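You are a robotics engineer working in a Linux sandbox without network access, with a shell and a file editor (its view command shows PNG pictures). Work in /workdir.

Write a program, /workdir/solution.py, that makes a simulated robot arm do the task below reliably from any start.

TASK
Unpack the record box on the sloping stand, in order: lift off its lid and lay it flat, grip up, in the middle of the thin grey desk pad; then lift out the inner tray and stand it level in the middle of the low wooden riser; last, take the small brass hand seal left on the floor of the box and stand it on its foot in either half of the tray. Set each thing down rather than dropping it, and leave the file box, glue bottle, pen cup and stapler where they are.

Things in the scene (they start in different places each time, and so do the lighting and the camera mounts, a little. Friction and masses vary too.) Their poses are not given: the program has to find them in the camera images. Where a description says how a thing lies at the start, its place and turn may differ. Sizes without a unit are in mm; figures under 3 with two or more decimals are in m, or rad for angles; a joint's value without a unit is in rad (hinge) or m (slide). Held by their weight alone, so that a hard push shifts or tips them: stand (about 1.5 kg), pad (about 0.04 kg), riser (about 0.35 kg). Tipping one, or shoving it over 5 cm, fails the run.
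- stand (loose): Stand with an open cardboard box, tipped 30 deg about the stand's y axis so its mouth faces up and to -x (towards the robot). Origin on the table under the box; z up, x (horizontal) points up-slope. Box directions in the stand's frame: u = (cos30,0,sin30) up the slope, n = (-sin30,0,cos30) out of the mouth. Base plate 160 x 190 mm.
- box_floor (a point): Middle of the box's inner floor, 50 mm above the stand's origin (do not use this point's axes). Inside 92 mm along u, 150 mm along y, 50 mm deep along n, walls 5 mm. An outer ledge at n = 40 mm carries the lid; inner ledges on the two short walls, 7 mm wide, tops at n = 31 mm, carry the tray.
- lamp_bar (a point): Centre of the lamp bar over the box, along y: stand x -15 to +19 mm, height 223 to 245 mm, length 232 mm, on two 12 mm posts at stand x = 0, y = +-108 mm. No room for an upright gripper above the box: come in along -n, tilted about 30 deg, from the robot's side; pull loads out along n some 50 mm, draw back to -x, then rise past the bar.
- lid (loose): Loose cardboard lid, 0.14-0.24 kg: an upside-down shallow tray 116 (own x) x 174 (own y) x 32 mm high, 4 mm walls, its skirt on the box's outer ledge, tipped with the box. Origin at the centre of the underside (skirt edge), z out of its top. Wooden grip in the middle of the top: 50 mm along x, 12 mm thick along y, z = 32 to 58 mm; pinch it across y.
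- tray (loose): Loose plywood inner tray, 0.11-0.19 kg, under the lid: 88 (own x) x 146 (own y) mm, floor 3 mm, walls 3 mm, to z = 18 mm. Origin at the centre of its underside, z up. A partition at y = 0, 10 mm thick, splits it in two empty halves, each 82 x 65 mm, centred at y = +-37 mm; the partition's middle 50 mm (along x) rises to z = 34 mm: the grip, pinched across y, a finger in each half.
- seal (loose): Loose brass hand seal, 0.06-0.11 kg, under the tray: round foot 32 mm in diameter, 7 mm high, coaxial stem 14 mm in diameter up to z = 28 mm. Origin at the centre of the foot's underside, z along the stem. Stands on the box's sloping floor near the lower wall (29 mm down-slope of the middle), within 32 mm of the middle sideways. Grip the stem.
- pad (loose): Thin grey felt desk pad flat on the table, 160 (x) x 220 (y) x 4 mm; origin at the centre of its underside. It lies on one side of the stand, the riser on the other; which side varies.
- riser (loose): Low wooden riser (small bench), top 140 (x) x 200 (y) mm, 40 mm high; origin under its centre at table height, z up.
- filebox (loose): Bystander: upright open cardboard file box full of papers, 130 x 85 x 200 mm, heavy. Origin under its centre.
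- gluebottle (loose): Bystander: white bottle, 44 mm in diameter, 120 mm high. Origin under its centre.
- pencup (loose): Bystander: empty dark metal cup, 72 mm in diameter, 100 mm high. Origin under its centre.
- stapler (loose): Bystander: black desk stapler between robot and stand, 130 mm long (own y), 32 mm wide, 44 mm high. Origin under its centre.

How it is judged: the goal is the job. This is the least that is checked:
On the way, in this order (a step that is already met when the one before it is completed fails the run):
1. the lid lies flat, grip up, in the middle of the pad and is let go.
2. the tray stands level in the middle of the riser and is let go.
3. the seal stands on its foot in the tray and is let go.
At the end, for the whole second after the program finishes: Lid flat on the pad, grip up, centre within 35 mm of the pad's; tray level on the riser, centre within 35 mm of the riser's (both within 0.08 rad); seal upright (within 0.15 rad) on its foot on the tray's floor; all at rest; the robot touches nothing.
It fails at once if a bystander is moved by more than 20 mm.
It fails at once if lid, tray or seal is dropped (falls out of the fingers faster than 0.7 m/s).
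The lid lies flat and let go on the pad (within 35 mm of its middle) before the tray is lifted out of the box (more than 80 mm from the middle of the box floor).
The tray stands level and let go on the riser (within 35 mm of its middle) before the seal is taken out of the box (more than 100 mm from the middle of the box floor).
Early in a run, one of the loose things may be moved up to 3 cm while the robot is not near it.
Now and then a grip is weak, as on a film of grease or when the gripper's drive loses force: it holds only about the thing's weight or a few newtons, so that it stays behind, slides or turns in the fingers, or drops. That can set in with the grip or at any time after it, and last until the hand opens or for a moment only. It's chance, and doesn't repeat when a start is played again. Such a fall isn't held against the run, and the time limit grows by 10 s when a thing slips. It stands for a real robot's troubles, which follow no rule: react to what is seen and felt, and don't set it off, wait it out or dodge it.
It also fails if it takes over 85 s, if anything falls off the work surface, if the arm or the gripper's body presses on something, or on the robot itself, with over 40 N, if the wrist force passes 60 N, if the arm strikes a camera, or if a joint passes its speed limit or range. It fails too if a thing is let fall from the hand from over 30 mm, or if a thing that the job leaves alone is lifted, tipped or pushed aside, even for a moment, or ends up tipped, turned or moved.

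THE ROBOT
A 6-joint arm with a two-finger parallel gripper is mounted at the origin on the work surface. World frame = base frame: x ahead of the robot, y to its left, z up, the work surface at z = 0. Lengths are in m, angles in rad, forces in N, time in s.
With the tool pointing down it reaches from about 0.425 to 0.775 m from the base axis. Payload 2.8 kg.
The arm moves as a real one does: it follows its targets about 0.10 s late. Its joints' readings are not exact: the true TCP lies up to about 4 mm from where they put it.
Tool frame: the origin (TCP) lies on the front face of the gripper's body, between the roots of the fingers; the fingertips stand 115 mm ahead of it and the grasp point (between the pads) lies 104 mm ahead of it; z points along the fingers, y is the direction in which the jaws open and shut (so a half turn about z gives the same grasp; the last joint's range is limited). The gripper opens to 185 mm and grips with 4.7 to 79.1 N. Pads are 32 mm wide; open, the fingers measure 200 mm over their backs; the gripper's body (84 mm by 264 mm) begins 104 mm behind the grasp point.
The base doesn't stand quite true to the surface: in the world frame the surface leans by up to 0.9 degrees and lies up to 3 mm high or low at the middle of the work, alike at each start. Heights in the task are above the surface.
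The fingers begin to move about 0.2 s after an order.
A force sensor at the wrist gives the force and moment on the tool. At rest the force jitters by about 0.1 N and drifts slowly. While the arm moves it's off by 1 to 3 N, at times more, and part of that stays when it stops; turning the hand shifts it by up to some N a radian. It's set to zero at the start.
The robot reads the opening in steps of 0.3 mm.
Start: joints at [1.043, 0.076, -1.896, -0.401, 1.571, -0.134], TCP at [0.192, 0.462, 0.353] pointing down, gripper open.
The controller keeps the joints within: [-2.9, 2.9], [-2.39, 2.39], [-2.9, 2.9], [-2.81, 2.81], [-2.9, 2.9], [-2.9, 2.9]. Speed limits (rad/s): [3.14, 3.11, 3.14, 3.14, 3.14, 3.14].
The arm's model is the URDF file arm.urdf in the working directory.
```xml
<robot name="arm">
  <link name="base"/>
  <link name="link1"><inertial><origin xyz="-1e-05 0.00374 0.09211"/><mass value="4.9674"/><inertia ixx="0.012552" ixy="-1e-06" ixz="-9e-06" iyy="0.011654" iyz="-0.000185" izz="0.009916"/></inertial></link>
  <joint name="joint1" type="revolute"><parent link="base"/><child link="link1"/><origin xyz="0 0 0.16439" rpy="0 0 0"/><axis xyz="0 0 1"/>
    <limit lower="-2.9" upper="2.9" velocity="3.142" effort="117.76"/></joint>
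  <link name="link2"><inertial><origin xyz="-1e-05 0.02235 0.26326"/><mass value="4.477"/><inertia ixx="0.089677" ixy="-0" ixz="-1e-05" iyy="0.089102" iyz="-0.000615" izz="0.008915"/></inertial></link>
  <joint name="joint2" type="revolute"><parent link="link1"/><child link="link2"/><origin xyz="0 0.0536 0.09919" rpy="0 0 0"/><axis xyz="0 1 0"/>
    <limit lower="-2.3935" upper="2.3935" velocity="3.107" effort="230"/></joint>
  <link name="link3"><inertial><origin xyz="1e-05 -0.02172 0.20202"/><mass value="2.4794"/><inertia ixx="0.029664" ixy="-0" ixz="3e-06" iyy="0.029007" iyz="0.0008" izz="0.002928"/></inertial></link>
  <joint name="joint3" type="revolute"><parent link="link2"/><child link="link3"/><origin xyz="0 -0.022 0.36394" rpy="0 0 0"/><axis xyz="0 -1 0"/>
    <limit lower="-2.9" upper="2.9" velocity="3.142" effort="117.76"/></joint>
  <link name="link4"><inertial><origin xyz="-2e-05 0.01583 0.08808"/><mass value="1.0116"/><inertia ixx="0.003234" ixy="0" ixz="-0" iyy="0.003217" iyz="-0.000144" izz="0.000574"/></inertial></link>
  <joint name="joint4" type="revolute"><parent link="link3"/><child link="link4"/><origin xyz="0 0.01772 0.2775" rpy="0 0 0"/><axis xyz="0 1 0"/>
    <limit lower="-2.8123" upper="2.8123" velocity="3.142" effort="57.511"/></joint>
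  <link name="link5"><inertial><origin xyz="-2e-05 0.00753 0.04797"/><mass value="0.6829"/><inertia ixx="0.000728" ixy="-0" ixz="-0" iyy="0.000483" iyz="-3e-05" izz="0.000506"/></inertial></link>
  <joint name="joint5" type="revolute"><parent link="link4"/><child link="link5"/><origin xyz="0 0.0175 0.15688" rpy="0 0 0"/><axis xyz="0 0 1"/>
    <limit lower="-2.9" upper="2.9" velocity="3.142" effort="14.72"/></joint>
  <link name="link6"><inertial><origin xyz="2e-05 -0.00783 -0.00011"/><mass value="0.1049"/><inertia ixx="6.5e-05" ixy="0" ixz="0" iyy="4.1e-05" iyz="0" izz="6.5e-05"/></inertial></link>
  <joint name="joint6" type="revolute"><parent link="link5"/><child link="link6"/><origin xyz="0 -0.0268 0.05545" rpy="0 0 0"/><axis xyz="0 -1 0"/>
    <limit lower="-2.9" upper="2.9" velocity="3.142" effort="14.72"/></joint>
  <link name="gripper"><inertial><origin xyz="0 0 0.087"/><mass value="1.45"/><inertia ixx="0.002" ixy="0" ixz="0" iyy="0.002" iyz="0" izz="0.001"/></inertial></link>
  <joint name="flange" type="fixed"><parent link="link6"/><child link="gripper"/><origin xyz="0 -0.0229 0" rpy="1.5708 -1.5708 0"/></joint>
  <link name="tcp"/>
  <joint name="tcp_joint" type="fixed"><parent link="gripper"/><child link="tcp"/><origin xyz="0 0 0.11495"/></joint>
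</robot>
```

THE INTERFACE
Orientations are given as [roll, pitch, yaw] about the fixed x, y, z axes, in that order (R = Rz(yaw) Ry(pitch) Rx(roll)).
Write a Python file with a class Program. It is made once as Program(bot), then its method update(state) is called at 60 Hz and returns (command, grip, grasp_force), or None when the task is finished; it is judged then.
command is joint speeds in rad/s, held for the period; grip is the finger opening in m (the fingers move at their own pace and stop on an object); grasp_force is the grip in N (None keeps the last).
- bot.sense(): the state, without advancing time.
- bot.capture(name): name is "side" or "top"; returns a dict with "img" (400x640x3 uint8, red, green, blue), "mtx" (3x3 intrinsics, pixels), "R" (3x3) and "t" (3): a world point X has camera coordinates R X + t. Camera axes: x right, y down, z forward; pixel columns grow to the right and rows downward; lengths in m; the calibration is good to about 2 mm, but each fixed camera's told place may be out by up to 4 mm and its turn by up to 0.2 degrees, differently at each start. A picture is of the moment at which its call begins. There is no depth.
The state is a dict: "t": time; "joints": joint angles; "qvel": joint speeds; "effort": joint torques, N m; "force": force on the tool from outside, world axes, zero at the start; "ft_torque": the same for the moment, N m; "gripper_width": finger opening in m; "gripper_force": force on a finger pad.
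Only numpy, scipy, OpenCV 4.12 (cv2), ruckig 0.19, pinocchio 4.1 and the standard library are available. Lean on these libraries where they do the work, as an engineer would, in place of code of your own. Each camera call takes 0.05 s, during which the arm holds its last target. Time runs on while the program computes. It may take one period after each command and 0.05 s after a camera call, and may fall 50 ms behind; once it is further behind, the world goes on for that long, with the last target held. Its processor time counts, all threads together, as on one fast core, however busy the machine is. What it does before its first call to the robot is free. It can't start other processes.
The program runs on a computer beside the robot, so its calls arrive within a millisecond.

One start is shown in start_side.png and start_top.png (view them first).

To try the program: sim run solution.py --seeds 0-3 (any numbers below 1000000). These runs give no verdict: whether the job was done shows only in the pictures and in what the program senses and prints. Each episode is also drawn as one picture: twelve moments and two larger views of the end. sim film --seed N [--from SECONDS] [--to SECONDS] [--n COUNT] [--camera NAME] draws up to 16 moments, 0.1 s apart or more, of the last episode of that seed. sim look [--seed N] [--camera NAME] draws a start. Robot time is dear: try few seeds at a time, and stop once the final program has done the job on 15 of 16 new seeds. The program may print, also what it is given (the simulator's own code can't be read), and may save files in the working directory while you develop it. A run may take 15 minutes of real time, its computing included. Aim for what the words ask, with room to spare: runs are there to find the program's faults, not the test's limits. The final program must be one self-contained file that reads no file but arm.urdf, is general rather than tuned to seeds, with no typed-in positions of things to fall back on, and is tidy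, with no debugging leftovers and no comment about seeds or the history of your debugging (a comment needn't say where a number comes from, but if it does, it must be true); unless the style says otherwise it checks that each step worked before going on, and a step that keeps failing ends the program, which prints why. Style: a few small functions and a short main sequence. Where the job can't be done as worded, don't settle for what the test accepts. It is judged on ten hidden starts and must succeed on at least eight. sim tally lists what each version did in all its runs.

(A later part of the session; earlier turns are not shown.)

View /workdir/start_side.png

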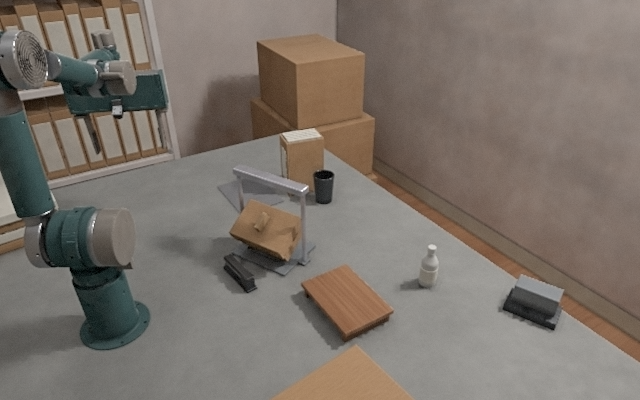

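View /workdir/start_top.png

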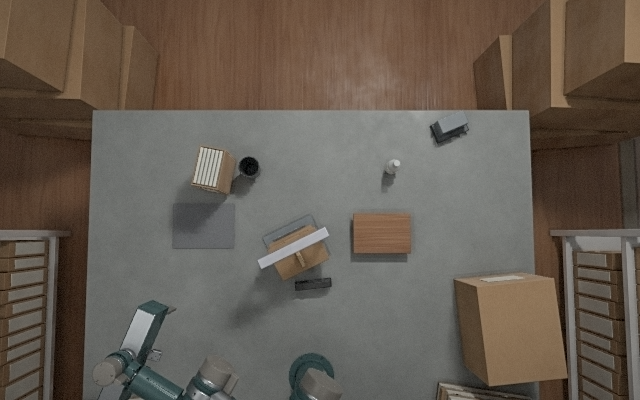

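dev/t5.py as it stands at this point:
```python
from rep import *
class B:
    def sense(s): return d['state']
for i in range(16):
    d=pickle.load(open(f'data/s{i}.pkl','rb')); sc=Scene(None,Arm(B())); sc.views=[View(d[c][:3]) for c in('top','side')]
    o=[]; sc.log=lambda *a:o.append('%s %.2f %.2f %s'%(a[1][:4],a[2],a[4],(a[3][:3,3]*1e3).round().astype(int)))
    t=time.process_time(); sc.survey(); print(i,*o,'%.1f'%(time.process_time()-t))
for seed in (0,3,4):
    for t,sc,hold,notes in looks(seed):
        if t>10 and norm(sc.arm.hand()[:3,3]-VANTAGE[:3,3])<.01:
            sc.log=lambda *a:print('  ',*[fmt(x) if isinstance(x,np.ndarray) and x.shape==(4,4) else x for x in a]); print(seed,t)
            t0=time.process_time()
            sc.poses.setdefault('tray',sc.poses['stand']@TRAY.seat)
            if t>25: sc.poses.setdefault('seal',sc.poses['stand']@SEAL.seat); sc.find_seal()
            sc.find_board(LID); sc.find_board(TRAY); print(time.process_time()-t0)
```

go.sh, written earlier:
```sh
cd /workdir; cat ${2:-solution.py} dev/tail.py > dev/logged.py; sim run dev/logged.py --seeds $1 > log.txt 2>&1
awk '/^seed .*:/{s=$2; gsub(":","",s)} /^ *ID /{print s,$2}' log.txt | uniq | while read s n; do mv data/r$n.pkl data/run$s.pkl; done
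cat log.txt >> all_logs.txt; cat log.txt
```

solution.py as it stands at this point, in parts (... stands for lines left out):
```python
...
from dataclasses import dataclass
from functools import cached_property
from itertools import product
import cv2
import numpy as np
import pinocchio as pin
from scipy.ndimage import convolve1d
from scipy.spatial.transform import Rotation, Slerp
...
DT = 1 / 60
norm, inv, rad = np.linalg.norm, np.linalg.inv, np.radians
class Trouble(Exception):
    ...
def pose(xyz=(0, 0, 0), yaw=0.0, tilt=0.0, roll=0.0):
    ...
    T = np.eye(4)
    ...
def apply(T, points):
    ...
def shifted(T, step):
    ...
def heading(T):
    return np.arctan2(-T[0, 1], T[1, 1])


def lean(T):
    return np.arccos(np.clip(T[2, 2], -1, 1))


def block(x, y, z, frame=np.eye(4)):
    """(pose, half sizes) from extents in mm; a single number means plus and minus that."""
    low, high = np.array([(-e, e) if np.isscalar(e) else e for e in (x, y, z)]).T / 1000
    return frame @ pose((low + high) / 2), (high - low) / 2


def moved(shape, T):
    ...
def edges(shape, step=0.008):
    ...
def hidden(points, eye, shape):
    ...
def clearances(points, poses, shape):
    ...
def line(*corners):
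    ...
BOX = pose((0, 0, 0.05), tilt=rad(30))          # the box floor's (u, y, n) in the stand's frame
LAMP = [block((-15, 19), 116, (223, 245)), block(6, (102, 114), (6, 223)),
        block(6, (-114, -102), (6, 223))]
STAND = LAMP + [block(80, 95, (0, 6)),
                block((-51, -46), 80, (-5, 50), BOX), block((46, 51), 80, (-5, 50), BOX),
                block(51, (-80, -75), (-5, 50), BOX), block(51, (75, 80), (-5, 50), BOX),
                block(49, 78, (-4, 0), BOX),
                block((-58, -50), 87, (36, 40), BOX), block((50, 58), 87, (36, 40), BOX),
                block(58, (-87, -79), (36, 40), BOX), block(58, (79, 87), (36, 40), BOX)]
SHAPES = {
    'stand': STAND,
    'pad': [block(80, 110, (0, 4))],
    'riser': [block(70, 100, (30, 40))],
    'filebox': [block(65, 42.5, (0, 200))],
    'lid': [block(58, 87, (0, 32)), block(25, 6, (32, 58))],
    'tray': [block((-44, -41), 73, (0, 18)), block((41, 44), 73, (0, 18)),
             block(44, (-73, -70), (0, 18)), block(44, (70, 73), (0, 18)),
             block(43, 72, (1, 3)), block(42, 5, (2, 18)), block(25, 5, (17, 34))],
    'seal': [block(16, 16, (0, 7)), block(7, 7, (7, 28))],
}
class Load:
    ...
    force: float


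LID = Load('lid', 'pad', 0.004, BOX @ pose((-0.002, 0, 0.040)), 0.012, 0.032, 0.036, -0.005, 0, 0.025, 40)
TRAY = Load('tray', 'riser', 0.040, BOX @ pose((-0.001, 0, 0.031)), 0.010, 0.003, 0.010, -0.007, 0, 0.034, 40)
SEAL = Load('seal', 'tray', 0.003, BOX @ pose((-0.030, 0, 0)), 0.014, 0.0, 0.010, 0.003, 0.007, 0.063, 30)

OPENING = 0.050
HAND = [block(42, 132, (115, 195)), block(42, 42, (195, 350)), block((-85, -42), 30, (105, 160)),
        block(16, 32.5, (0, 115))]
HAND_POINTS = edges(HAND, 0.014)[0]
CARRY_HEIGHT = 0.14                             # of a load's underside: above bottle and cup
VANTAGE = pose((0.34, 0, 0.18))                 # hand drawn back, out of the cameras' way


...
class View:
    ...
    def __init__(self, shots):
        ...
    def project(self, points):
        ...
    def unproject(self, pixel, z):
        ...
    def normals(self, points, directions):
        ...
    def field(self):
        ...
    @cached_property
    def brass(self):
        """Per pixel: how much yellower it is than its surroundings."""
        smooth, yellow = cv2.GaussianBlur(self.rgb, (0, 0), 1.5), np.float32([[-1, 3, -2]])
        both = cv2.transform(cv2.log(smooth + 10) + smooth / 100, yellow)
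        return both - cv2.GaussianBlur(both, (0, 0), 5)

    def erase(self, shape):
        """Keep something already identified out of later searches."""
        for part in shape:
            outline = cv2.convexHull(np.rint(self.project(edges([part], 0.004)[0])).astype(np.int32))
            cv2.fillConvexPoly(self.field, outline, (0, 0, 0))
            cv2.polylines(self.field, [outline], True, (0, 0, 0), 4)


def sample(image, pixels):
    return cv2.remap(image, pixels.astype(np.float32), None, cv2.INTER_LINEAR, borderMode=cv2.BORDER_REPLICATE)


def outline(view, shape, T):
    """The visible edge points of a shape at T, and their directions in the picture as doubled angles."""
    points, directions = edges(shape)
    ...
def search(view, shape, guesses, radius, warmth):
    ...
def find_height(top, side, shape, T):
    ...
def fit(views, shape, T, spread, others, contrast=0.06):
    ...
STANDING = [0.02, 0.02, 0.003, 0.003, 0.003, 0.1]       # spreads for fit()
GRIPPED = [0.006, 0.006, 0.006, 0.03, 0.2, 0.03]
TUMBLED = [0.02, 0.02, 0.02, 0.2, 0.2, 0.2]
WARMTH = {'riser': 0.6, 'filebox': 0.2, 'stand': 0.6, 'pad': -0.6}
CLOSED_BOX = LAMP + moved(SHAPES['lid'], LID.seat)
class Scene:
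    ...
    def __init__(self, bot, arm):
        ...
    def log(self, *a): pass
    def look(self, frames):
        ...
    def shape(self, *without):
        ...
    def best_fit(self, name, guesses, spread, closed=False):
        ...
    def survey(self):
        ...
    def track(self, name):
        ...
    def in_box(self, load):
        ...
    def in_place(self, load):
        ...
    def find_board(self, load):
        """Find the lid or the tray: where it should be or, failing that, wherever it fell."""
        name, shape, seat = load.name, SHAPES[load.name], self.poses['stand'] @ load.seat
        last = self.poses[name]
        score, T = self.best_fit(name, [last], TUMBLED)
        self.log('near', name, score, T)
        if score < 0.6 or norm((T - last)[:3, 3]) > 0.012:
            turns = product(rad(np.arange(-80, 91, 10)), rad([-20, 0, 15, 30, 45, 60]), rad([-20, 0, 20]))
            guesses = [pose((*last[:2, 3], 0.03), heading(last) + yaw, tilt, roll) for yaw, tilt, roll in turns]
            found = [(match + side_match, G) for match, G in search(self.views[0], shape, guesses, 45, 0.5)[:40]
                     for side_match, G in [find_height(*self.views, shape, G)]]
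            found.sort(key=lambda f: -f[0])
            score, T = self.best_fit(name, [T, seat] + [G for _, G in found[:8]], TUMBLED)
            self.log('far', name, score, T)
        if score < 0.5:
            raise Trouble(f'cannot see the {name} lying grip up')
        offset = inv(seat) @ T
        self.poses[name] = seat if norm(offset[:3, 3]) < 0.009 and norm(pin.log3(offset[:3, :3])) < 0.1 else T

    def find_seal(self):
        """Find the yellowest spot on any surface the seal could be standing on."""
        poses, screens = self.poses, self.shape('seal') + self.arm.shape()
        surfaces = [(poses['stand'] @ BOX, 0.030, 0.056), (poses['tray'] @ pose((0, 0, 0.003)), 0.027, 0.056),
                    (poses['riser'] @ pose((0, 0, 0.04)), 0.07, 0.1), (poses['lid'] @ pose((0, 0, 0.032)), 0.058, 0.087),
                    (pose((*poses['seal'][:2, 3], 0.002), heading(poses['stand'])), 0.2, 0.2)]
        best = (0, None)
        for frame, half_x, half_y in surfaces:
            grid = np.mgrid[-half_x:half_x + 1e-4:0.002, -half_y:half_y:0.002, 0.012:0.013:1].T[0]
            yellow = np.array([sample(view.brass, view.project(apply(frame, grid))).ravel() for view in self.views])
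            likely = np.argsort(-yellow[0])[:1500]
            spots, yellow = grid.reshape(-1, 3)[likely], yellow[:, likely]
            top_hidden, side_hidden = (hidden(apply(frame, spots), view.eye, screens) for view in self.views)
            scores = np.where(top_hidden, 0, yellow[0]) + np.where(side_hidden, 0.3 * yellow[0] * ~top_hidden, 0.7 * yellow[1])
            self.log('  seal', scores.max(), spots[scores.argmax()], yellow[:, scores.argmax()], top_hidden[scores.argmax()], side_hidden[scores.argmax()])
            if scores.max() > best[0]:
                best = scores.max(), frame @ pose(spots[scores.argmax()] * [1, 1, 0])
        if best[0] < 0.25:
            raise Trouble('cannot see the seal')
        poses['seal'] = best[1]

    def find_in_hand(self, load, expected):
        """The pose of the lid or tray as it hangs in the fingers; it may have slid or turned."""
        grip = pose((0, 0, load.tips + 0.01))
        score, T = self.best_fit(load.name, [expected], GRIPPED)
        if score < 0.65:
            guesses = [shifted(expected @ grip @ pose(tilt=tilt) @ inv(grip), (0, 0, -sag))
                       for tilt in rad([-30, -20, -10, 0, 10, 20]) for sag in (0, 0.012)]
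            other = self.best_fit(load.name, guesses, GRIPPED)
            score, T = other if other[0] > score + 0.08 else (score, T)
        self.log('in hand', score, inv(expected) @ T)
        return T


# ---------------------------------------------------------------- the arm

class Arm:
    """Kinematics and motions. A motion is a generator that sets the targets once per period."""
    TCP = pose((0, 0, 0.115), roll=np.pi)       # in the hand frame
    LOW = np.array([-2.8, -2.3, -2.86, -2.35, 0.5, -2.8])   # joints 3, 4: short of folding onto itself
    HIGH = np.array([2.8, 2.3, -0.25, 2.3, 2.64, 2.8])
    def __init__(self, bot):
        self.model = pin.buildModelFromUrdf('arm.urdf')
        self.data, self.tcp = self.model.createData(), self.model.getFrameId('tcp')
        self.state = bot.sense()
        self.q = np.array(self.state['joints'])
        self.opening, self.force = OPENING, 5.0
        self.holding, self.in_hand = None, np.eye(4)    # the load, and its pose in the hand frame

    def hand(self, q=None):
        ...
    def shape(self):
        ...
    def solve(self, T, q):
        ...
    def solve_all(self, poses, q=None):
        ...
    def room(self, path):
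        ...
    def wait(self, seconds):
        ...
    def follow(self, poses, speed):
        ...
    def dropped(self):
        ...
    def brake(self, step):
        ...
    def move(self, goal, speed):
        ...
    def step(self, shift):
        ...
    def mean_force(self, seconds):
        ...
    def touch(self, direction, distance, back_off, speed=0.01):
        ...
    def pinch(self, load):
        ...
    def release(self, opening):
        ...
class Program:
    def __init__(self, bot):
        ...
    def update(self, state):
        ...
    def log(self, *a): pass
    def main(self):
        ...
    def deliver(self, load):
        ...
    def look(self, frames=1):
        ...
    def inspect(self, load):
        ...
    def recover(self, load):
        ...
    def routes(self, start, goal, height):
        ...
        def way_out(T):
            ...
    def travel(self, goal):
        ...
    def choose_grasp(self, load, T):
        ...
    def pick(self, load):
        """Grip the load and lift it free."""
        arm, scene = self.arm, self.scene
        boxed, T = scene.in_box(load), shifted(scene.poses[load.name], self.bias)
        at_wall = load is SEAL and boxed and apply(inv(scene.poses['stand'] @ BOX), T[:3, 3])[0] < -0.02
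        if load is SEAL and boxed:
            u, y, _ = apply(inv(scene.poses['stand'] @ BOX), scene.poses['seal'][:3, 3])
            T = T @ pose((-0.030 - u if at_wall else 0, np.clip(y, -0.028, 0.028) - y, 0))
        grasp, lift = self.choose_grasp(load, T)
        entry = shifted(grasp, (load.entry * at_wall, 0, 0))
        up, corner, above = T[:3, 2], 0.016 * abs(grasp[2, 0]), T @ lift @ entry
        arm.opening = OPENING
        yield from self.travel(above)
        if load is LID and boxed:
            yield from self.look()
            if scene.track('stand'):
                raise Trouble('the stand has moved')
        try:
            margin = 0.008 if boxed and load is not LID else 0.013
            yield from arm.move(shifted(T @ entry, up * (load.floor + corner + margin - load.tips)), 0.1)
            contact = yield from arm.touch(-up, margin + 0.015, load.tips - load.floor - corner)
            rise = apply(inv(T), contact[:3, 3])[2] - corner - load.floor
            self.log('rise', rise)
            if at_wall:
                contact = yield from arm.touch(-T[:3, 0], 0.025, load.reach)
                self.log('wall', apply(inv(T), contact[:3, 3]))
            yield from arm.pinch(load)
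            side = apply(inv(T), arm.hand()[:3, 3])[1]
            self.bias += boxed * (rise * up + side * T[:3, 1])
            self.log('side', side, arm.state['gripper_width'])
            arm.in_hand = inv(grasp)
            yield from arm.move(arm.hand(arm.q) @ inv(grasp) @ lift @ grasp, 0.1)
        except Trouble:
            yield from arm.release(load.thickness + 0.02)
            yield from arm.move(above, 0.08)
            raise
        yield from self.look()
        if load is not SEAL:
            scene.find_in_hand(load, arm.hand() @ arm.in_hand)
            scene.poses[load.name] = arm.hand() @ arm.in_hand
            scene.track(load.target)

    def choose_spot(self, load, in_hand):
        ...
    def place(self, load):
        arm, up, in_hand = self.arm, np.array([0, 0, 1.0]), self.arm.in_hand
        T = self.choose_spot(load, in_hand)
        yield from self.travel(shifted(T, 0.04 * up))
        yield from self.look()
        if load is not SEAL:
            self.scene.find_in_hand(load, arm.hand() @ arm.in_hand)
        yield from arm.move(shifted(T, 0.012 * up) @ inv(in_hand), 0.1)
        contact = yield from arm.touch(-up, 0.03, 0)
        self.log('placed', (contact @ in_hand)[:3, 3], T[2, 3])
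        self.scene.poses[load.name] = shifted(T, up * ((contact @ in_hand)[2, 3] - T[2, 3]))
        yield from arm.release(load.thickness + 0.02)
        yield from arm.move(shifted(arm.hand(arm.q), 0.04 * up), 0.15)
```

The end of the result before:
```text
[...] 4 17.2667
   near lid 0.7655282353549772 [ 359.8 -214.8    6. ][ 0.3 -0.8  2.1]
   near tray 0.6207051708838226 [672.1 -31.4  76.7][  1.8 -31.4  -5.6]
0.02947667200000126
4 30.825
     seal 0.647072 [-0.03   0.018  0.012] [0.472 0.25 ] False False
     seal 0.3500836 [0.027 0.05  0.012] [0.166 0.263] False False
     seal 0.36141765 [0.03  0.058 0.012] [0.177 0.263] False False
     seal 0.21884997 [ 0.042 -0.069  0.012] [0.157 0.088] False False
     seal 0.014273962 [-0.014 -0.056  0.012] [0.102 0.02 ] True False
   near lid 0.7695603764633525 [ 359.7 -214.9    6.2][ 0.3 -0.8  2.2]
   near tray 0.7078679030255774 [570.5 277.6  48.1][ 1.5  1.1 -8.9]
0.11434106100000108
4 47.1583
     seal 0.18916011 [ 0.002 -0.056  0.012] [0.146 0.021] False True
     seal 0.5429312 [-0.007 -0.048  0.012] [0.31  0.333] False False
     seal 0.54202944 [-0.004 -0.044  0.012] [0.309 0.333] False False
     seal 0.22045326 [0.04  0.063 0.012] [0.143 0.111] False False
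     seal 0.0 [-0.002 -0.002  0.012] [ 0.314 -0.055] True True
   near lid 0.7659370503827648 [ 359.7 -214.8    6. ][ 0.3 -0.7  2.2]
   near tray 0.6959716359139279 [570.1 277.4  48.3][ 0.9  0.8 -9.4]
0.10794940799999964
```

```bash
cd /workdir; python3 - <<'E'
s=open('solution.py').read()
a=s.index("    def erase(self"); b=s.index("def sample(")
s=s[:a]+'''    def erase(self, shape):
        """Keep the edges of something already identified out of later searches."""
        mask = np.zeros(self.img.shape[:2], np.uint8)
        for part in shape:
            corners = np.rint(self.project(edges([part], 0.004)[0])).astype(np.int32)
            cv2.fillConvexPoly(mask, cv2.convexHull(corners), 1)
        self.field[cv2.dilate(mask, np.ones((5, 5))) > 0, :2] = 0


'''+s[b:]
s=s.replace('''def block(x, y''','''def alike(A, B, distance, angle):
    offset = inv(A) @ B
    return norm(offset[:3, 3]) < distance and norm(pin.log3(offset[:3, :3])) < angle


def block(x, y''')
s=s.replace("if score < 0.6 or norm((T - last)[:3, 3]) > 0.012:","if score < 0.57 or not alike(T, last, 0.012, 0.15):")
s=s.replace("""        offset = inv(seat) @ T
        self.poses[name] = seat if norm(offset[:3, 3]) < 0.009 and norm(pin.log3(offset[:3, :3])) < 0.1 else T
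""","""        level_score, level = self.best_fit(name, [pose(T[:3, 3], heading(T))], STANDING)
        if lean(T) < 0.15 and level_score > score - 0.05:
            T = level
        self.poses[name] = next((known for known in (seat, last) if alike(known, T, 0.01, 0.12)), T)
""")
s=s.replace("            if scores.max() > best[0]:","            if scores.max() > 1.15 * best[0]:").replace("if best[0] < 0.25:","if best[0] < 0.35:")
a=s.index("    def find_in_hand"); b=s.index("# ---------------------------------------------------------------- the arm")
s=s[:a]+'''    def check_grip(self, load):
        """See whether the lid or tray has slid or turned in the fingers; if so, note its new pose."""
        hand = self.arm.hand()
        expected, grip = hand @ self.arm.in_hand, pose((0, 0, load.tips + 0.01))
        score, T = self.best_fit(load.name, [expected], GRIPPED)
        if score < 0.65:
            guesses = [shifted(expected @ grip @ pose(tilt=tilt) @ inv(grip), (0, 0, -sag))
                       for tilt in rad([-30, -20, -10, 0, 10, 20]) for sag in (0, 0.012)]
            other = self.best_fit(load.name, guesses, GRIPPED)
            score, T = other if other[0] > score + 0.08 else (score, T)
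        change = inv(expected @ grip) @ T @ grip
        slipped = score > 0.5 and (change[2, 3] < -0.008 or lean(change) > 0.13)
        self.log('in hand', score, change, 'SLIPPED' * int(slipped))
        if slipped:
            self.arm.in_hand = inv(hand) @ T
        self.poses[load.name] = hand @ self.arm.in_hand
        return slipped


'''+s[b:]
s=s.replace("""            yield from arm.move(arm.hand(arm.q) @ inv(grasp) @ lift @ grasp, 0.1)
        except Trouble:
            yield from arm.release(load.thickness + 0.02)
            yield from arm.move(above, 0.08)
            raise
        yield from self.look()
        if load is not SEAL:
            scene.find_in_hand(load, arm.hand() @ arm.in_hand)
            scene.poses[load.name] = arm.hand() @ arm.in_hand
            scene.track(load.target)
""","""            gripped = arm.hand(arm.q)
            yield from arm.move(gripped @ inv(grasp) @ lift @ grasp, 0.1)
            yield from self.look()
            if load is not SEAL and scene.check_grip(load):
                arm.force = GENTLE
                yield from arm.move(shifted(gripped, 0.002 * up), 0.04)
                raise Trouble(f'the {load.name} slid in the fingers and was put back')
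        except Trouble:
            scene.poses[load.name] = seen
            yield from arm.release(OPENING)
            yield from arm.move(above, 0.08)
            raise
        if load is not SEAL:
            scene.track(load.target)
""")
s=s.replace("boxed, T = scene.in_box(load), shifted(scene.poses[load.name], self.bias)","boxed, seen = scene.in_box(load), scene.poses[load.name]\n        T = shifted(seen, self.bias * boxed)")
s=s.replace("OPENING = 0.050","OPENING = 0.050\nGENTLE = 5.0").replace("0.0, 5.0","0.0, GENTLE").replace("OPENING, 5.0","OPENING, GENTLE")
s=s.replace("""shifted(T, 0.04 * up))
        yield from self.look()
        if load is not SEAL:
            self.scene.find_in_hand(load, arm.hand() @ arm.in_hand)
        yield from arm.move(shifted(T, 0.012 * up) @ inv(in_hand), 0.1)
""","""shifted(T, 0.035 * up))
        yield from self.look()
        if load is not SEAL:
            self.scene.check_grip(load)
        in_hand, arm.force = arm.in_hand, 15.0
        yield from arm.move(shifted(T, 0.013 * up) @ inv(in_hand), 0.06)
""").replace("yield from arm.release(load.thickness + 0.02)","yield from arm.release(load.thickness + 0.016)")
open('solution.py','w').write(s)
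E
OMP_NUM_THREADS=1 python3 dev/t5.py | head -16; time sh dev/go.sh 1-2,5-6 | grep -v -E "travel|survey|  seal"
```

```text
0 rise 0.67 1.51 [ 494 -400   -2] file 0.66 0.91 [660 380   2] stan 0.67 1.03 [483  58   1] pad 0.88 0.79 [428 418   2] 2.2
1 rise 0.72 1.49 [516 419   0] file 0.68 0.86 [721 383   2] stan 0.70 0.99 [489 123  -1] pad 0.47 0.53 [ 546 -394    3] 2.2
2 rise 0.87 1.46 [615 355   1] file 0.76 0.70 [830 401   1] stan 0.72 0.93 [654  65   0] pad 0.69 0.54 [ 376 -296    4] 1.8
3 rise 0.84 1.50 [ 337 -264    0] file 0.68 0.72 [727 319  -1] stan 0.63 0.90 [621 -54   1] pad 0.80 0.59 [531 271   3] 1.9
4 rise 0.83 1.47 [571 284   1] file 0.60 0.62 [792 303   1] stan 0.62 0.93 [695 -30  -1] pad 0.80 0.65 [ 360 -214    4] 2.0
5 rise 0.82 1.47 [ 546 -362    0] file 0.74 0.76 [717 336   1] stan 0.73 0.91 [479 134   0] pad 0.68 0.53 [426 433   4] 2.0
6 rise 0.76 1.49 [ 517 -264    1] file 0.69 0.80 [667 323   2] stan 0.68 0.88 [641 -31  -1] pad 0.66 0.61 [337 252   5] 1.9
7 rise 0.63 1.48 [ 458 -439   -1] file 0.65 0.77 [705 359   0] stan 0.76 0.95 [582 125   0] pad 0.75 0.58 [467 445   5] 2.0
8 rise 0.86 1.50 [380 361   0] file 0.65 0.85 [689 347   1] stan 0.68 1.06 [545 -15   0] pad 0.58 0.56 [ 493 -324    3] 1.7
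9 rise 0.83 1.48 [510 377   0] file 0.74 0.79 [709 364  -1] stan 0.63 0.84 [627 -70  -4] pad 0.65 0.52 [ 377 -256   -2] 1.9
10 rise 0.82 1.47 [ 383 -223    1] file 0.67 0.77 [724 334   0] stan 0.68 0.90 [ 641 -117    0] pad 0.85 0.69 [505 424   5] 2.2
11 rise 0.81 1.50 [ 407 -278    1] file 0.61 0.81 [718 357   4] stan 0.68 0.88 [458 121   1] pad 0.80 0.63 [355 403   6] 2.2
12 rise 0.71 1.47 [ 419 -375    0] file 0.64 0.80 [748 413   1] stan 0.63 1.01 [561  61  -3] pad 0.84 0.60 [560 336   4] 2.3
13 rise 0.83 1.47 [447 196   0] file 0.76 0.90 [590 439   2] stan 0.64 0.97 [703 138   1] pad 0.58 0.69 [ 478 -396    1] 2.3
14 rise 0.79 1.46 [504 403   0] file 0.67 0.79 [714 380   0] stan 0.68 0.98 [489 -76  -2] pad 0.87 0.79 [ 563 -353    0] 2.0
15 rise 0.80 1.40 [ 534 -296   -1] file 0.66 0.76 [729 360   0] stan 0.64 0.95 [569 145  -2] pad 0.65 0.58 [522 439   2] 1.7
seed 1: ran (79.14 s, 7.01 s of it while the program computed)
  peaks (forces smoothed over 0.04 s; joint_speed as a share of its limit): {'wrist_N': 39.09, 'joint_speed': 0.49}
  printed:
      3.1 track stand 0.7045 [ 0.8  0.3 -1.8][ 0.   0.1 -0.4] 
      3.1 track pad 0.4944 [ 0.7 -0.5  1.4][-0.   0.  -0.1] 
      3.1 near lid 0.7777 [470.2 111.6  81.7][  1.4 -31.9  32.8]
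      3.1 found lid [-117.5  499.2   80.3][  0.2 -30.   38.2] True False
      3.1 grasp 0.0199 -5.0000 0 [-0.117  0.443 -2.758 -2.135  1.839 -0.653]
      5.1 track stand 0.6931 [ 1.5  0.7 -2.5][ 0.   0.1 -0.5] 
      7.1 rise 0.0063
      8.0 side -0.0006 0.0119
      8.8 in hand 0.8023 [-2.3  1.7 -5.6][ 0.3 -1.  -0.2] 
      8.8 track pad 0.5010 [-5.4 -6.8  4. ][-0.1  0.   0.1] NUDGED
      8.8 spot 0.0250 [ 540.5 -402.9   10.1][ 0.   0.  -4.7]
     11.8 in hand 0.7660 [-1.3  1.  -9.3][-0.2 -0.5 -0.2] SLIPPED
     15.4 placed [ 0.541 -0.403  0.001] 0.0101
     18.1 track stand 0.6449 [-3.5 -1.1 -1.2][ 0.1 -0.1 -0.2] 
     18.1 track pad 0.5699 [0.2 0.1 1.2][-0.2  0.1 -0.2] 
     18.1 near lid 0.8544 [ 542.3 -402.3   -1.1][ 1.  -0.6 -4.5]
     18.1 found lid [-0.  0. -5.][0.1 0.  0. ] False True
     18.6 track stand 0.6403 [-3.5 -1.  -1.2][ 0.1 -0.1 -0.3] 
     18.6 track riser 0.8469 [-1.1  2.4 -0.5][ 0.  -0.  -0.1] 
     18.6 near tray 0.5899 [472.9 102.7  77.4][  0.3 -44.   33.6]
     18.6 far tray 0.6639 [464.2 106.5  71.1][  2.5 -41.9  32.4]
     18.6 found tray [-109.4 -297.3   71.3][  2.6 -41.9  21.5] False False
     18.6 grasp 0.0197 -18.0000 0 [-0.147  0.611 -2.787 -2.239  1.856 -0.69 ]
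     24.5 rise 0.0011
     25.4 side -0.0008 0.0099
     26.2 in hand 0.6487 [ 0.1  0.7 -6.3][ 2.3 35.4 -0.9] SLIPPED
    28.5 s: the hand ran into something
     30.3 track stand 0.5885 [-4.6 -1.   0.5][ 0.   0.1 -0.3] 
     30.3 track riser 0.8526 [-0.3  2.4 -0.2][ 0. -0. -0.] 
     30.3 near tray 0.5870 [463.  105.2  67. ][  3.2 -38.4  32.7]
     30.3 found tray [-109.4 -297.3   71.3][  2.6 -41.9  21.5] False False
     30.3 grasp 0.0197 -18.0000 0 [-0.147  0.611 -2.787 -2.239  1.856 -0.69 ]
    33.7 s: the hand ran into something
     35.5 track stand 0.5747 [10.6  3.2 -0.4][-0.1  0.3  0.2] NUDGED
     35.5 track riser 0.8552 [0.3 2.4 0.1][ 0.   0.  -0.1] 
     35.5 near tray 0.4819 [462.6 109.9  72.5][  3.3 -40.   33.4]
     35.5 far tray 0.6902 [389.8  63.5   0.2][-0.9  2.3 33.8]
     35.5 found tray [-189.5 -325.3    0.4][ 0.   0.1 23.1] False False
     35.5 grasp 0.0199 -5.0000 0 [ 0.017  0.344 -2.574 -1.474  1.523 -0.574]
     40.4 rise 0.0075
     41.3 side -0.0006 0.0099
     42.1 in hand 0.7159 [  2.4   1.3 -10. ][-0.5  2.9 -0.5] SLIPPED
    44.6 s: the tray slid in the fingers and was put back
     45.8 track stand 0.5507 [-0.8 -1.  -0.4][-0.1  0.1  0. ] 
     45.8 track riser 0.8517 [-1.7  2.5 -0.7][ 0. -0. -0.] 
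     45.8 near tray 0.6594 [388.4  66.   -0.8][ 0.8  4.5 33.5]
     45.8 found tray [-189.5 -325.3    0.4][ 0.   0.1 23.1] False False
     45.8 grasp 0.0199 -5.0000 0 [ 0.017  0.344 -2.574 -1.474  1.523 -0.574]
     49.3 rise 0.0074
     50.2 side -0.0003 0.0099
     51.0 in hand 0.7023 [ 0.3 -0.4 -4.2][-0.9  1.6 -1.1] 
     51.0 track riser 0.8534 [-0.3  2.4 -0.2][ 0.  -0.  -0.1] 
     51.0 spot 0.0250 [515.5 419.1  39.7][ 0.  -0.  10.9]
     54.6 in hand 0.7646 [ 1.9  1.3 -5. ][0.2 7.3 0. ] 
     56.6 placed [0.516 0.42  0.048] 0.0397
     59.6 track stand 0.5775 [-1.  -1.2 -1.5][-0.1 -0.2 -0.1] 
     59.6 track riser 0.8534 [ 0.8  2.4 -0.1][ 0.   0.  -0.2] 
     59.6 near tray 0.6535 [509.9 425.   54.1][21.6  6.7 14.3]
     59.6 far tray 0.7067 [509.9 412.9  97.9][27.3 -5.1 10.2]
     59.6 found tray [-6.6 -5.1 98.2][27.3 -5.  -0.6] False False
     59.6 grasp 0.0199 -8.0000 0 [ 0.35   0.552 -1.794 -0.906  2.046  0.12 ]
    68.5 s: felt nothing where a surface should be
     70.5 track stand 0.5815 [-1.1 -0.9 -1.4][-0.1 -0.2 -0.2] 
     70.5 track riser 0.8553 [ 0.3  2.4 -0.3][ 0.  -0.  -0.2] 
     70.5 near tray 0.6736 [509.2 413.5  99. ][30.9 -2.  12.9]
     70.5 found tray [-6.6 -5.1 98.2][27.3 -5.  -0.6] False False
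     70.5 grasp 0.0199 -8.0000 0 [ 0.35   0.552 -1.794 -0.906  2.046  0.12 ]
    77.8 s: felt nothing where a surface should be
    Giving up: the tray is still not on the riser after repeated tries.
    ID 283046
seed 2: ran (59.26 s, 2.46 s of it while the program computed)
  peaks (forces smoothed over 0.04 s; joint_speed as a share of its limit): {'wrist_N': 7.92, 'joint_speed': 0.49}
  printed:
      3.4 track stand 0.7275 [-0.2  0.  -0.3][ 0.1 -0.  -0.1] 
      3.4 track pad 0.6856 [ 0.2 -0.1  2.1][-0.1  0.  -0.1] 
      3.4 near lid 0.8581 [630.6  68.3  89.2][  1.8 -30.4 -12.7]
      3.4 found lid [210.4 395.6  79.9][  0.2 -30.   -5.1] True False
      3.4 grasp 0.0199 -5.0000 0 [ 0.064  0.604 -2.206 -1.717  1.452  0.253]
      5.3 track stand 0.7027 [-0.1  0.6 -0.9][ 0.  -0.1 -0.4] 
      7.4 rise 0.0051
      8.3 side -0.0001 0.0119
    9.9 s: the lid slipped out of the fingers
     11.5 track stand 0.6873 [-0.8 -0.5  0.9][ 0.1  0.1 -0.1] 
     11.5 track pad 0.6886 [0.3 0.8 1.8][-0.1  0.  -0.1] 
     11.5 near lid 0.8260 [629.3  71.8  87.5][  1.4 -29.9 -12.7]
     11.5 found lid [210.4 395.6  79.9][  0.2 -30.   -5.1] True False
     11.5 grasp 0.0199 -5.0000 0 [ 0.065  0.587 -2.213 -1.709  1.452  0.254]
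     13.4 track stand 0.6876 [-0.9  0.1  0.4][ 0.1  0.  -0.1] 
     16.1 rise -0.0002
     17.0 side -0.0001 0.0119
     17.7 in hand 0.8200 [-2.1  0.4  0.9][-0.1  1.5 -0.1] 
     17.7 track pad 0.7194 [-0.4 -1.2  2.5][-0.1  0.   0.1] 
     17.7 spot 0.0250 [ 375.3 -296.3    8. ][ 0.   0.  -7.2]
     20.5 in hand 0.8109 [-2.9  4.9 -1.6][-0.2 -0.3 -0.4] 
     23.5 placed [ 0.376 -0.297  0.007] 0.0080
     25.9 track stand 0.6136 [-1.5 -0.6 -1.1][ 0.1  0.2 -0.3] 
     25.9 track pad 0.6904 [1.  0.2 1.9][-0.1  0.  -0. ] 
     25.9 near lid 0.8142 [ 372.5 -294.7    8.6][-0.7 -0.8 -7.7]
     25.9 found lid [0.  0.  2.7][ 0.1 -0.   0. ] False True
     26.4 track stand 0.6003 [-1.6 -0.6 -1. ][ 0.2  0.2 -0.4] 
     26.4 track riser 0.8551 [12.8 25.8  0.4][-0.  0.  0.] NUDGED
     26.4 near tray 0.7034 [632.4  66.3  79.3][  1.1 -31.  -12.7]
     26.4 found tray [ -20.4 -313.4   74.6][  0.1 -30.  -18.5] True False
     26.4 grasp 0.0199 -5.0000 0 [ 0.056  0.674 -2.18  -1.767  1.455  0.245]
     30.5 rise 0.0006
     31.4 side -0.0006 0.0099
     32.3 in hand 0.6995 [-1.5 -1.   0.2][-0.8  1.7  0.4] 
     32.3 track riser 0.8362 [-0.3 -0.7  0.6][0.  0.  0.2] 
     32.3 spot 0.0250 [624.7 382.6  41.2][ 0.  -0.   6.3]
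     34.8 in hand 0.7542 [-2.2 -2.  -0.6][-1.   3.2 -0.6] 
     37.3 placed [0.625 0.383 0.044] 0.0412
     40.2 track stand 0.6347 [-1.7  2.1 -2. ][ 0.1  0.1 -0.3] 
     40.2 track riser 0.8268 [ 0.9 -0.7  0.4][ 0.  -0.  -0.1] 
     40.2 near tray 0.6969 [621.4 379.6  44.3][-0.1 -0.8  5.6]
     40.2 found tray [ 0.  -0.  43.3][0. 0. 0.] False True
     40.7 track stand 0.6298 [-1.8  2.1 -2. ][ 0.1  0.1 -0.3] 
     40.7 found seal [ -27.6 -304.6   -9.9][  0.1 -30.  -18.5] True False
     40.7 grasp 0.0199 -5.0000 0 [ 0.062  0.69  -2.227 -1.855  1.447  0.251]
     45.2 rise 0.0005
     47.6 wall [-0.005  0.     0.011]
     48.4 side 0.0005 0.0136
     49.6 spot 0.0250 [628.8 344.9  47.5][ 0.  -0.   6.3]
     54.7 placed [0.63  0.345 0.052] 0.0475
     57.5 track stand 0.6425 [-1.7  2.1 -1.6][ 0.1  0.1 -0.4] 
     57.5 found seal [ -3. -40.   3.][0. 0. 0.] False True
    Done: lid on the pad, tray on the riser, seal in the tray.
    ID 340834
seed 5: ran (53.39 s, 2.24 s of it while the program computed)
  peaks (forces smoothed over 0.04 s; joint_speed as a share of its limit): {'wrist_N': 9.2, 'joint_speed': 0.49}
  printed:
      3.3 track stand 0.7377 [-0.7  0.3 -0.5][ 0.  -0.   0.3] 
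      3.3 track pad 0.7493 [-0.  -1.1  3.2][0. 0. 0.] 
      3.3 near lid 0.7958 [459.3 136.7  85.2][ -0.6 -27.9 -13.5]
      3.3 found lid [  83.5 -283.5   78.9][  0.1 -30.   -3.7] True False
      3.3 grasp 0.0199 -5.0000 0 [ 0.303  0.477 -2.717 -2.147  1.345  0.502]
      5.5 track stand 0.7105 [ 0.3  1.6 -0.8][ 0.1  0.  -0. ] 
      7.8 rise 0.0032
      8.7 side 0.0005 0.0119
      9.5 in hand 0.7407 [ 1.5 -2.1  0.1][ 0.3 -0.6  0.1] 
      9.5 track pad 0.7296 [ 20.9 -11.5   2.7][0.  0.  0.1] NUDGED
      9.5 spot 0.0250 [444.6 417.4  11.2][  0.   0. -10.]
     12.1 in hand 0.7503 [ 2.7 -0.8 -1.1][-0.4  0.1  0. ] 
     14.6 placed [0.446 0.418 0.015] 0.0112
     17.4 track stand 0.6649 [-1.2 -3.4  1.3][0.1 0.1 0.4] 
     17.4 track pad 0.7773 [ 0.5 -1.5  1.6][ 0.  0. -0.] 
     17.4 near lid 0.7678 [448.  415.5  13.5][  1.8  -1.  -10.1]
     17.4 found lid [-0.   0.   7.4][-0.1 -0.   0. ] False True
     17.9 track stand 0.6735 [-1.1 -2.8  0.9][0.1 0.1 0.5] 
     17.9 track riser 0.8185 [-0.1 -0.2 -0.1][-0.  -0.  -0.2] 
     17.9 near tray 0.7033 [463.5 138.2  77.8][  2.8 -30.3 -12.8]
     17.9 found tray [-167.6  477.8   76.5][  0.2 -29.9  -4. ] True False
     17.9 grasp 0.0199 -5.0000 0 [ 0.281  0.607 -2.703 -2.27   1.35   0.481]
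     22.5 rise -0.0001
     23.4 side 0.0005 0.0099
     24.2 in hand 0.6745 [ 1.2 -1.5 -0.7][-0.4  2.1  0.3] 
     24.2 track riser 0.8173 [-0.4 -0.4  0.2][-0.  -0.  -0.2] 
     24.2 spot 0.0250 [ 546.5 -362.1   39.9][ 0.   0.  -9.9]
     27.8 in hand 0.7073 [-2.3  0.7 -1.5][ 0.3 -1.1 -0.2] 
     30.6 placed [ 0.547 -0.363  0.041] 0.0399
     33.3 track stand 0.6698 [-1.5 -3.   0.6][0.1 0.  0.1] 
     33.3 track riser 0.7949 [ 0.1 -0.3  0.1][-0.  -0.  -0.2] 
     33.3 near tray 0.6788 [ 542.7 -365.4   46.1][ -0.3  -1.8 -10.1]
     33.3 found tray [ 0.  -0.  41.5][0. 0. 0.] False True
     33.8 track stand 0.6738 [-1.5 -2.4  0.1][ 0.1 -0.   0.3] 
     33.8 found seal [-175.6  502.5   -6.8][  0.1 -29.9  -4. ] True False
     33.8 grasp 0.0199 -5.0000 0 [ 0.327  0.626 -2.689 -2.32   1.321  0.525]
     38.5 rise 0.0001
     40.1 wall [0.002 0.    0.01 ]
     41.0 side 0.0002 0.0133
     42.1 spot 0.0250 [ 540.  -399.6   44.4][ 0.   0.  -9.9]
     48.9 placed [ 0.541 -0.4    0.043] 0.0444
     51.7 track stand 0.6758 [-1.8 -2.6  0.3][0.1 0.  0.1] 
     51.7 found seal [ -3. -38.   3.][ 0. -0.  0.] False True
    Done: lid on the pad, tray on the riser, seal in the tray.
    ID 266461
seed 6: ran (50.58 s, 2.16 s of it while the program computed)
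  peaks (forces smoothed over 0.04 s; joint_speed as a share of its limit): {'wrist_N': 7.48, 'joint_speed': 0.48}
  printed:
      3.2 track stand 0.7073 [-0.2  0.5 -0.9][ 0.1 -0.1 -0.1] 
      3.2 track pad 0.7304 [ 1.1 -0.5  3.5][ 0. -0.  0.] 
      3.2 near lid 0.7688 [620.8 -25.5  91.8][  1.6 -30.7 -29.3]
      3.2 found lid [ 290.8 -270.6   86.4][  1.5 -30.7 -27.8] False False
      3.2 grasp 0.0199 -5.0000 0 [-0.062  0.566 -2.252 -1.732  1.402  0.405]
      7.9 rise -0.0047
      8.8 side 0.0005 0.0119
      9.6 in hand 0.7847 [-0.2 -3.3  1.7][-0.3  1.8 -0.2] 
      9.6 track pad 0.6997 [-16.5 -11.3   3.9][-0.  -0.   0.2] NUDGED
      9.6 spot 0.0250 [320.3 241.7  13.2][ 0.   0.  -1.3]
     12.1 in hand 0.6919 [-4.3 -3.7  0.3][-0.8  0.8  0.2] 
     15.1 placed [0.321 0.242 0.011] 0.0132
     17.5 track stand 0.6412 [-1.4 -7.8  1.4][ 0.1 -0.1  0.6] NUDGED
     17.5 track pad 0.7270 [ 1.4  0.9 -0.6][ 0.   0.  -0.3] 
     17.5 near lid 0.7536 [315.1 235.5  12. ][ 0.  -1.1 -1.3]
     17.5 found lid [-0.  -0.   2.1][-0.   0.1  0. ] False True
     18.0 track stand 0.6460 [0.8 0.2 0.9][0.1 0.1 0.1] 
     18.0 track riser 0.7483 [-0.4 -0.5  1. ][-0.  -0.  -0.1] 
     18.0 near tray 0.6640 [620.7 -29.1  76.7][  1.1 -34.6 -29.6]
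     18.0 found tray [104.7 234.5  75.4][  0.2 -30.1 -27.8] True False
     18.0 grasp 0.0199 -5.0000 0 [-0.077  0.666 -2.229 -1.802  1.399  0.371]
     22.0 rise 0.0006
     22.9 side 0.0007 0.0099
     23.8 in hand 0.6516 [ 0.9 -3.   1.8][ 0.7 -1.3 -0.8] 
     23.8 track riser 0.7342 [-0.7 -0.9  1. ][ 0.  -0.  -0.1] 
     23.8 spot 0.0215 [ 516.6 -264.6   41.2][ 0.  -0.  20.1]
     26.4 in hand 0.6946 [ 1.7  2.2 -1.9][0.4 3.2 0.5] 
     29.2 placed [ 0.517 -0.265  0.042] 0.0412
     31.6 track stand 0.6305 [ 1.7 -1.7  1.6][ 0.   0.1 -0.1] 
     31.6 track riser 0.7447 [-0.6 -0.7  1.1][-0.  -0.  -0.3] 
     31.6 near tray 0.7167 [ 513.9 -267.2   46. ][ 0.4  0.4 19.5]
     31.6 found tray [ 0.  -0.  40.7][ 0.  0. 20.] False True
     32.2 track stand 0.6451 [ 1.8 -1.3  1.7][ 0.   0.1 -0.1] 
     32.2 found seal [193.9 206.6  -4.7][  0.2 -30.2 -47.8] True False
     32.2 grasp 0.0199 -5.0000 0 [-0.034  0.689 -2.227 -1.842  1.374  0.411]
     36.7 rise 0.0003
     38.4 wall [0.002 0.    0.011]
     39.3 side 0.0005 0.0133
     40.4 spot 0.0250 [ 529.7 -300.3   44.8][ 0.  -0.  20.1]
     46.2 placed [ 0.53  -0.301  0.043] 0.0448
     48.8 track stand 0.6185 [ 1.1 -1.3  1. ][ 0.1  0.  -0.2] 
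     48.8 found seal [ -1. -38.   3.][ 0. -0.  0.] False True
    Done: lid on the pad, tray on the riser, seal in the tray.
    ID 745348
seed 1 drawn, picture: /workdir/pics/film_29_1.png
seed 2 drawn, picture: /workdir/pics/film_29_2.png
seed 5 drawn, picture: /workdir/pics/film_29_5.png
seed 6 drawn, picture: /workdir/pics/film_29_6.png
4 run

real	1m30.839s
user	0m0.059s
sys	0m0.027s
```

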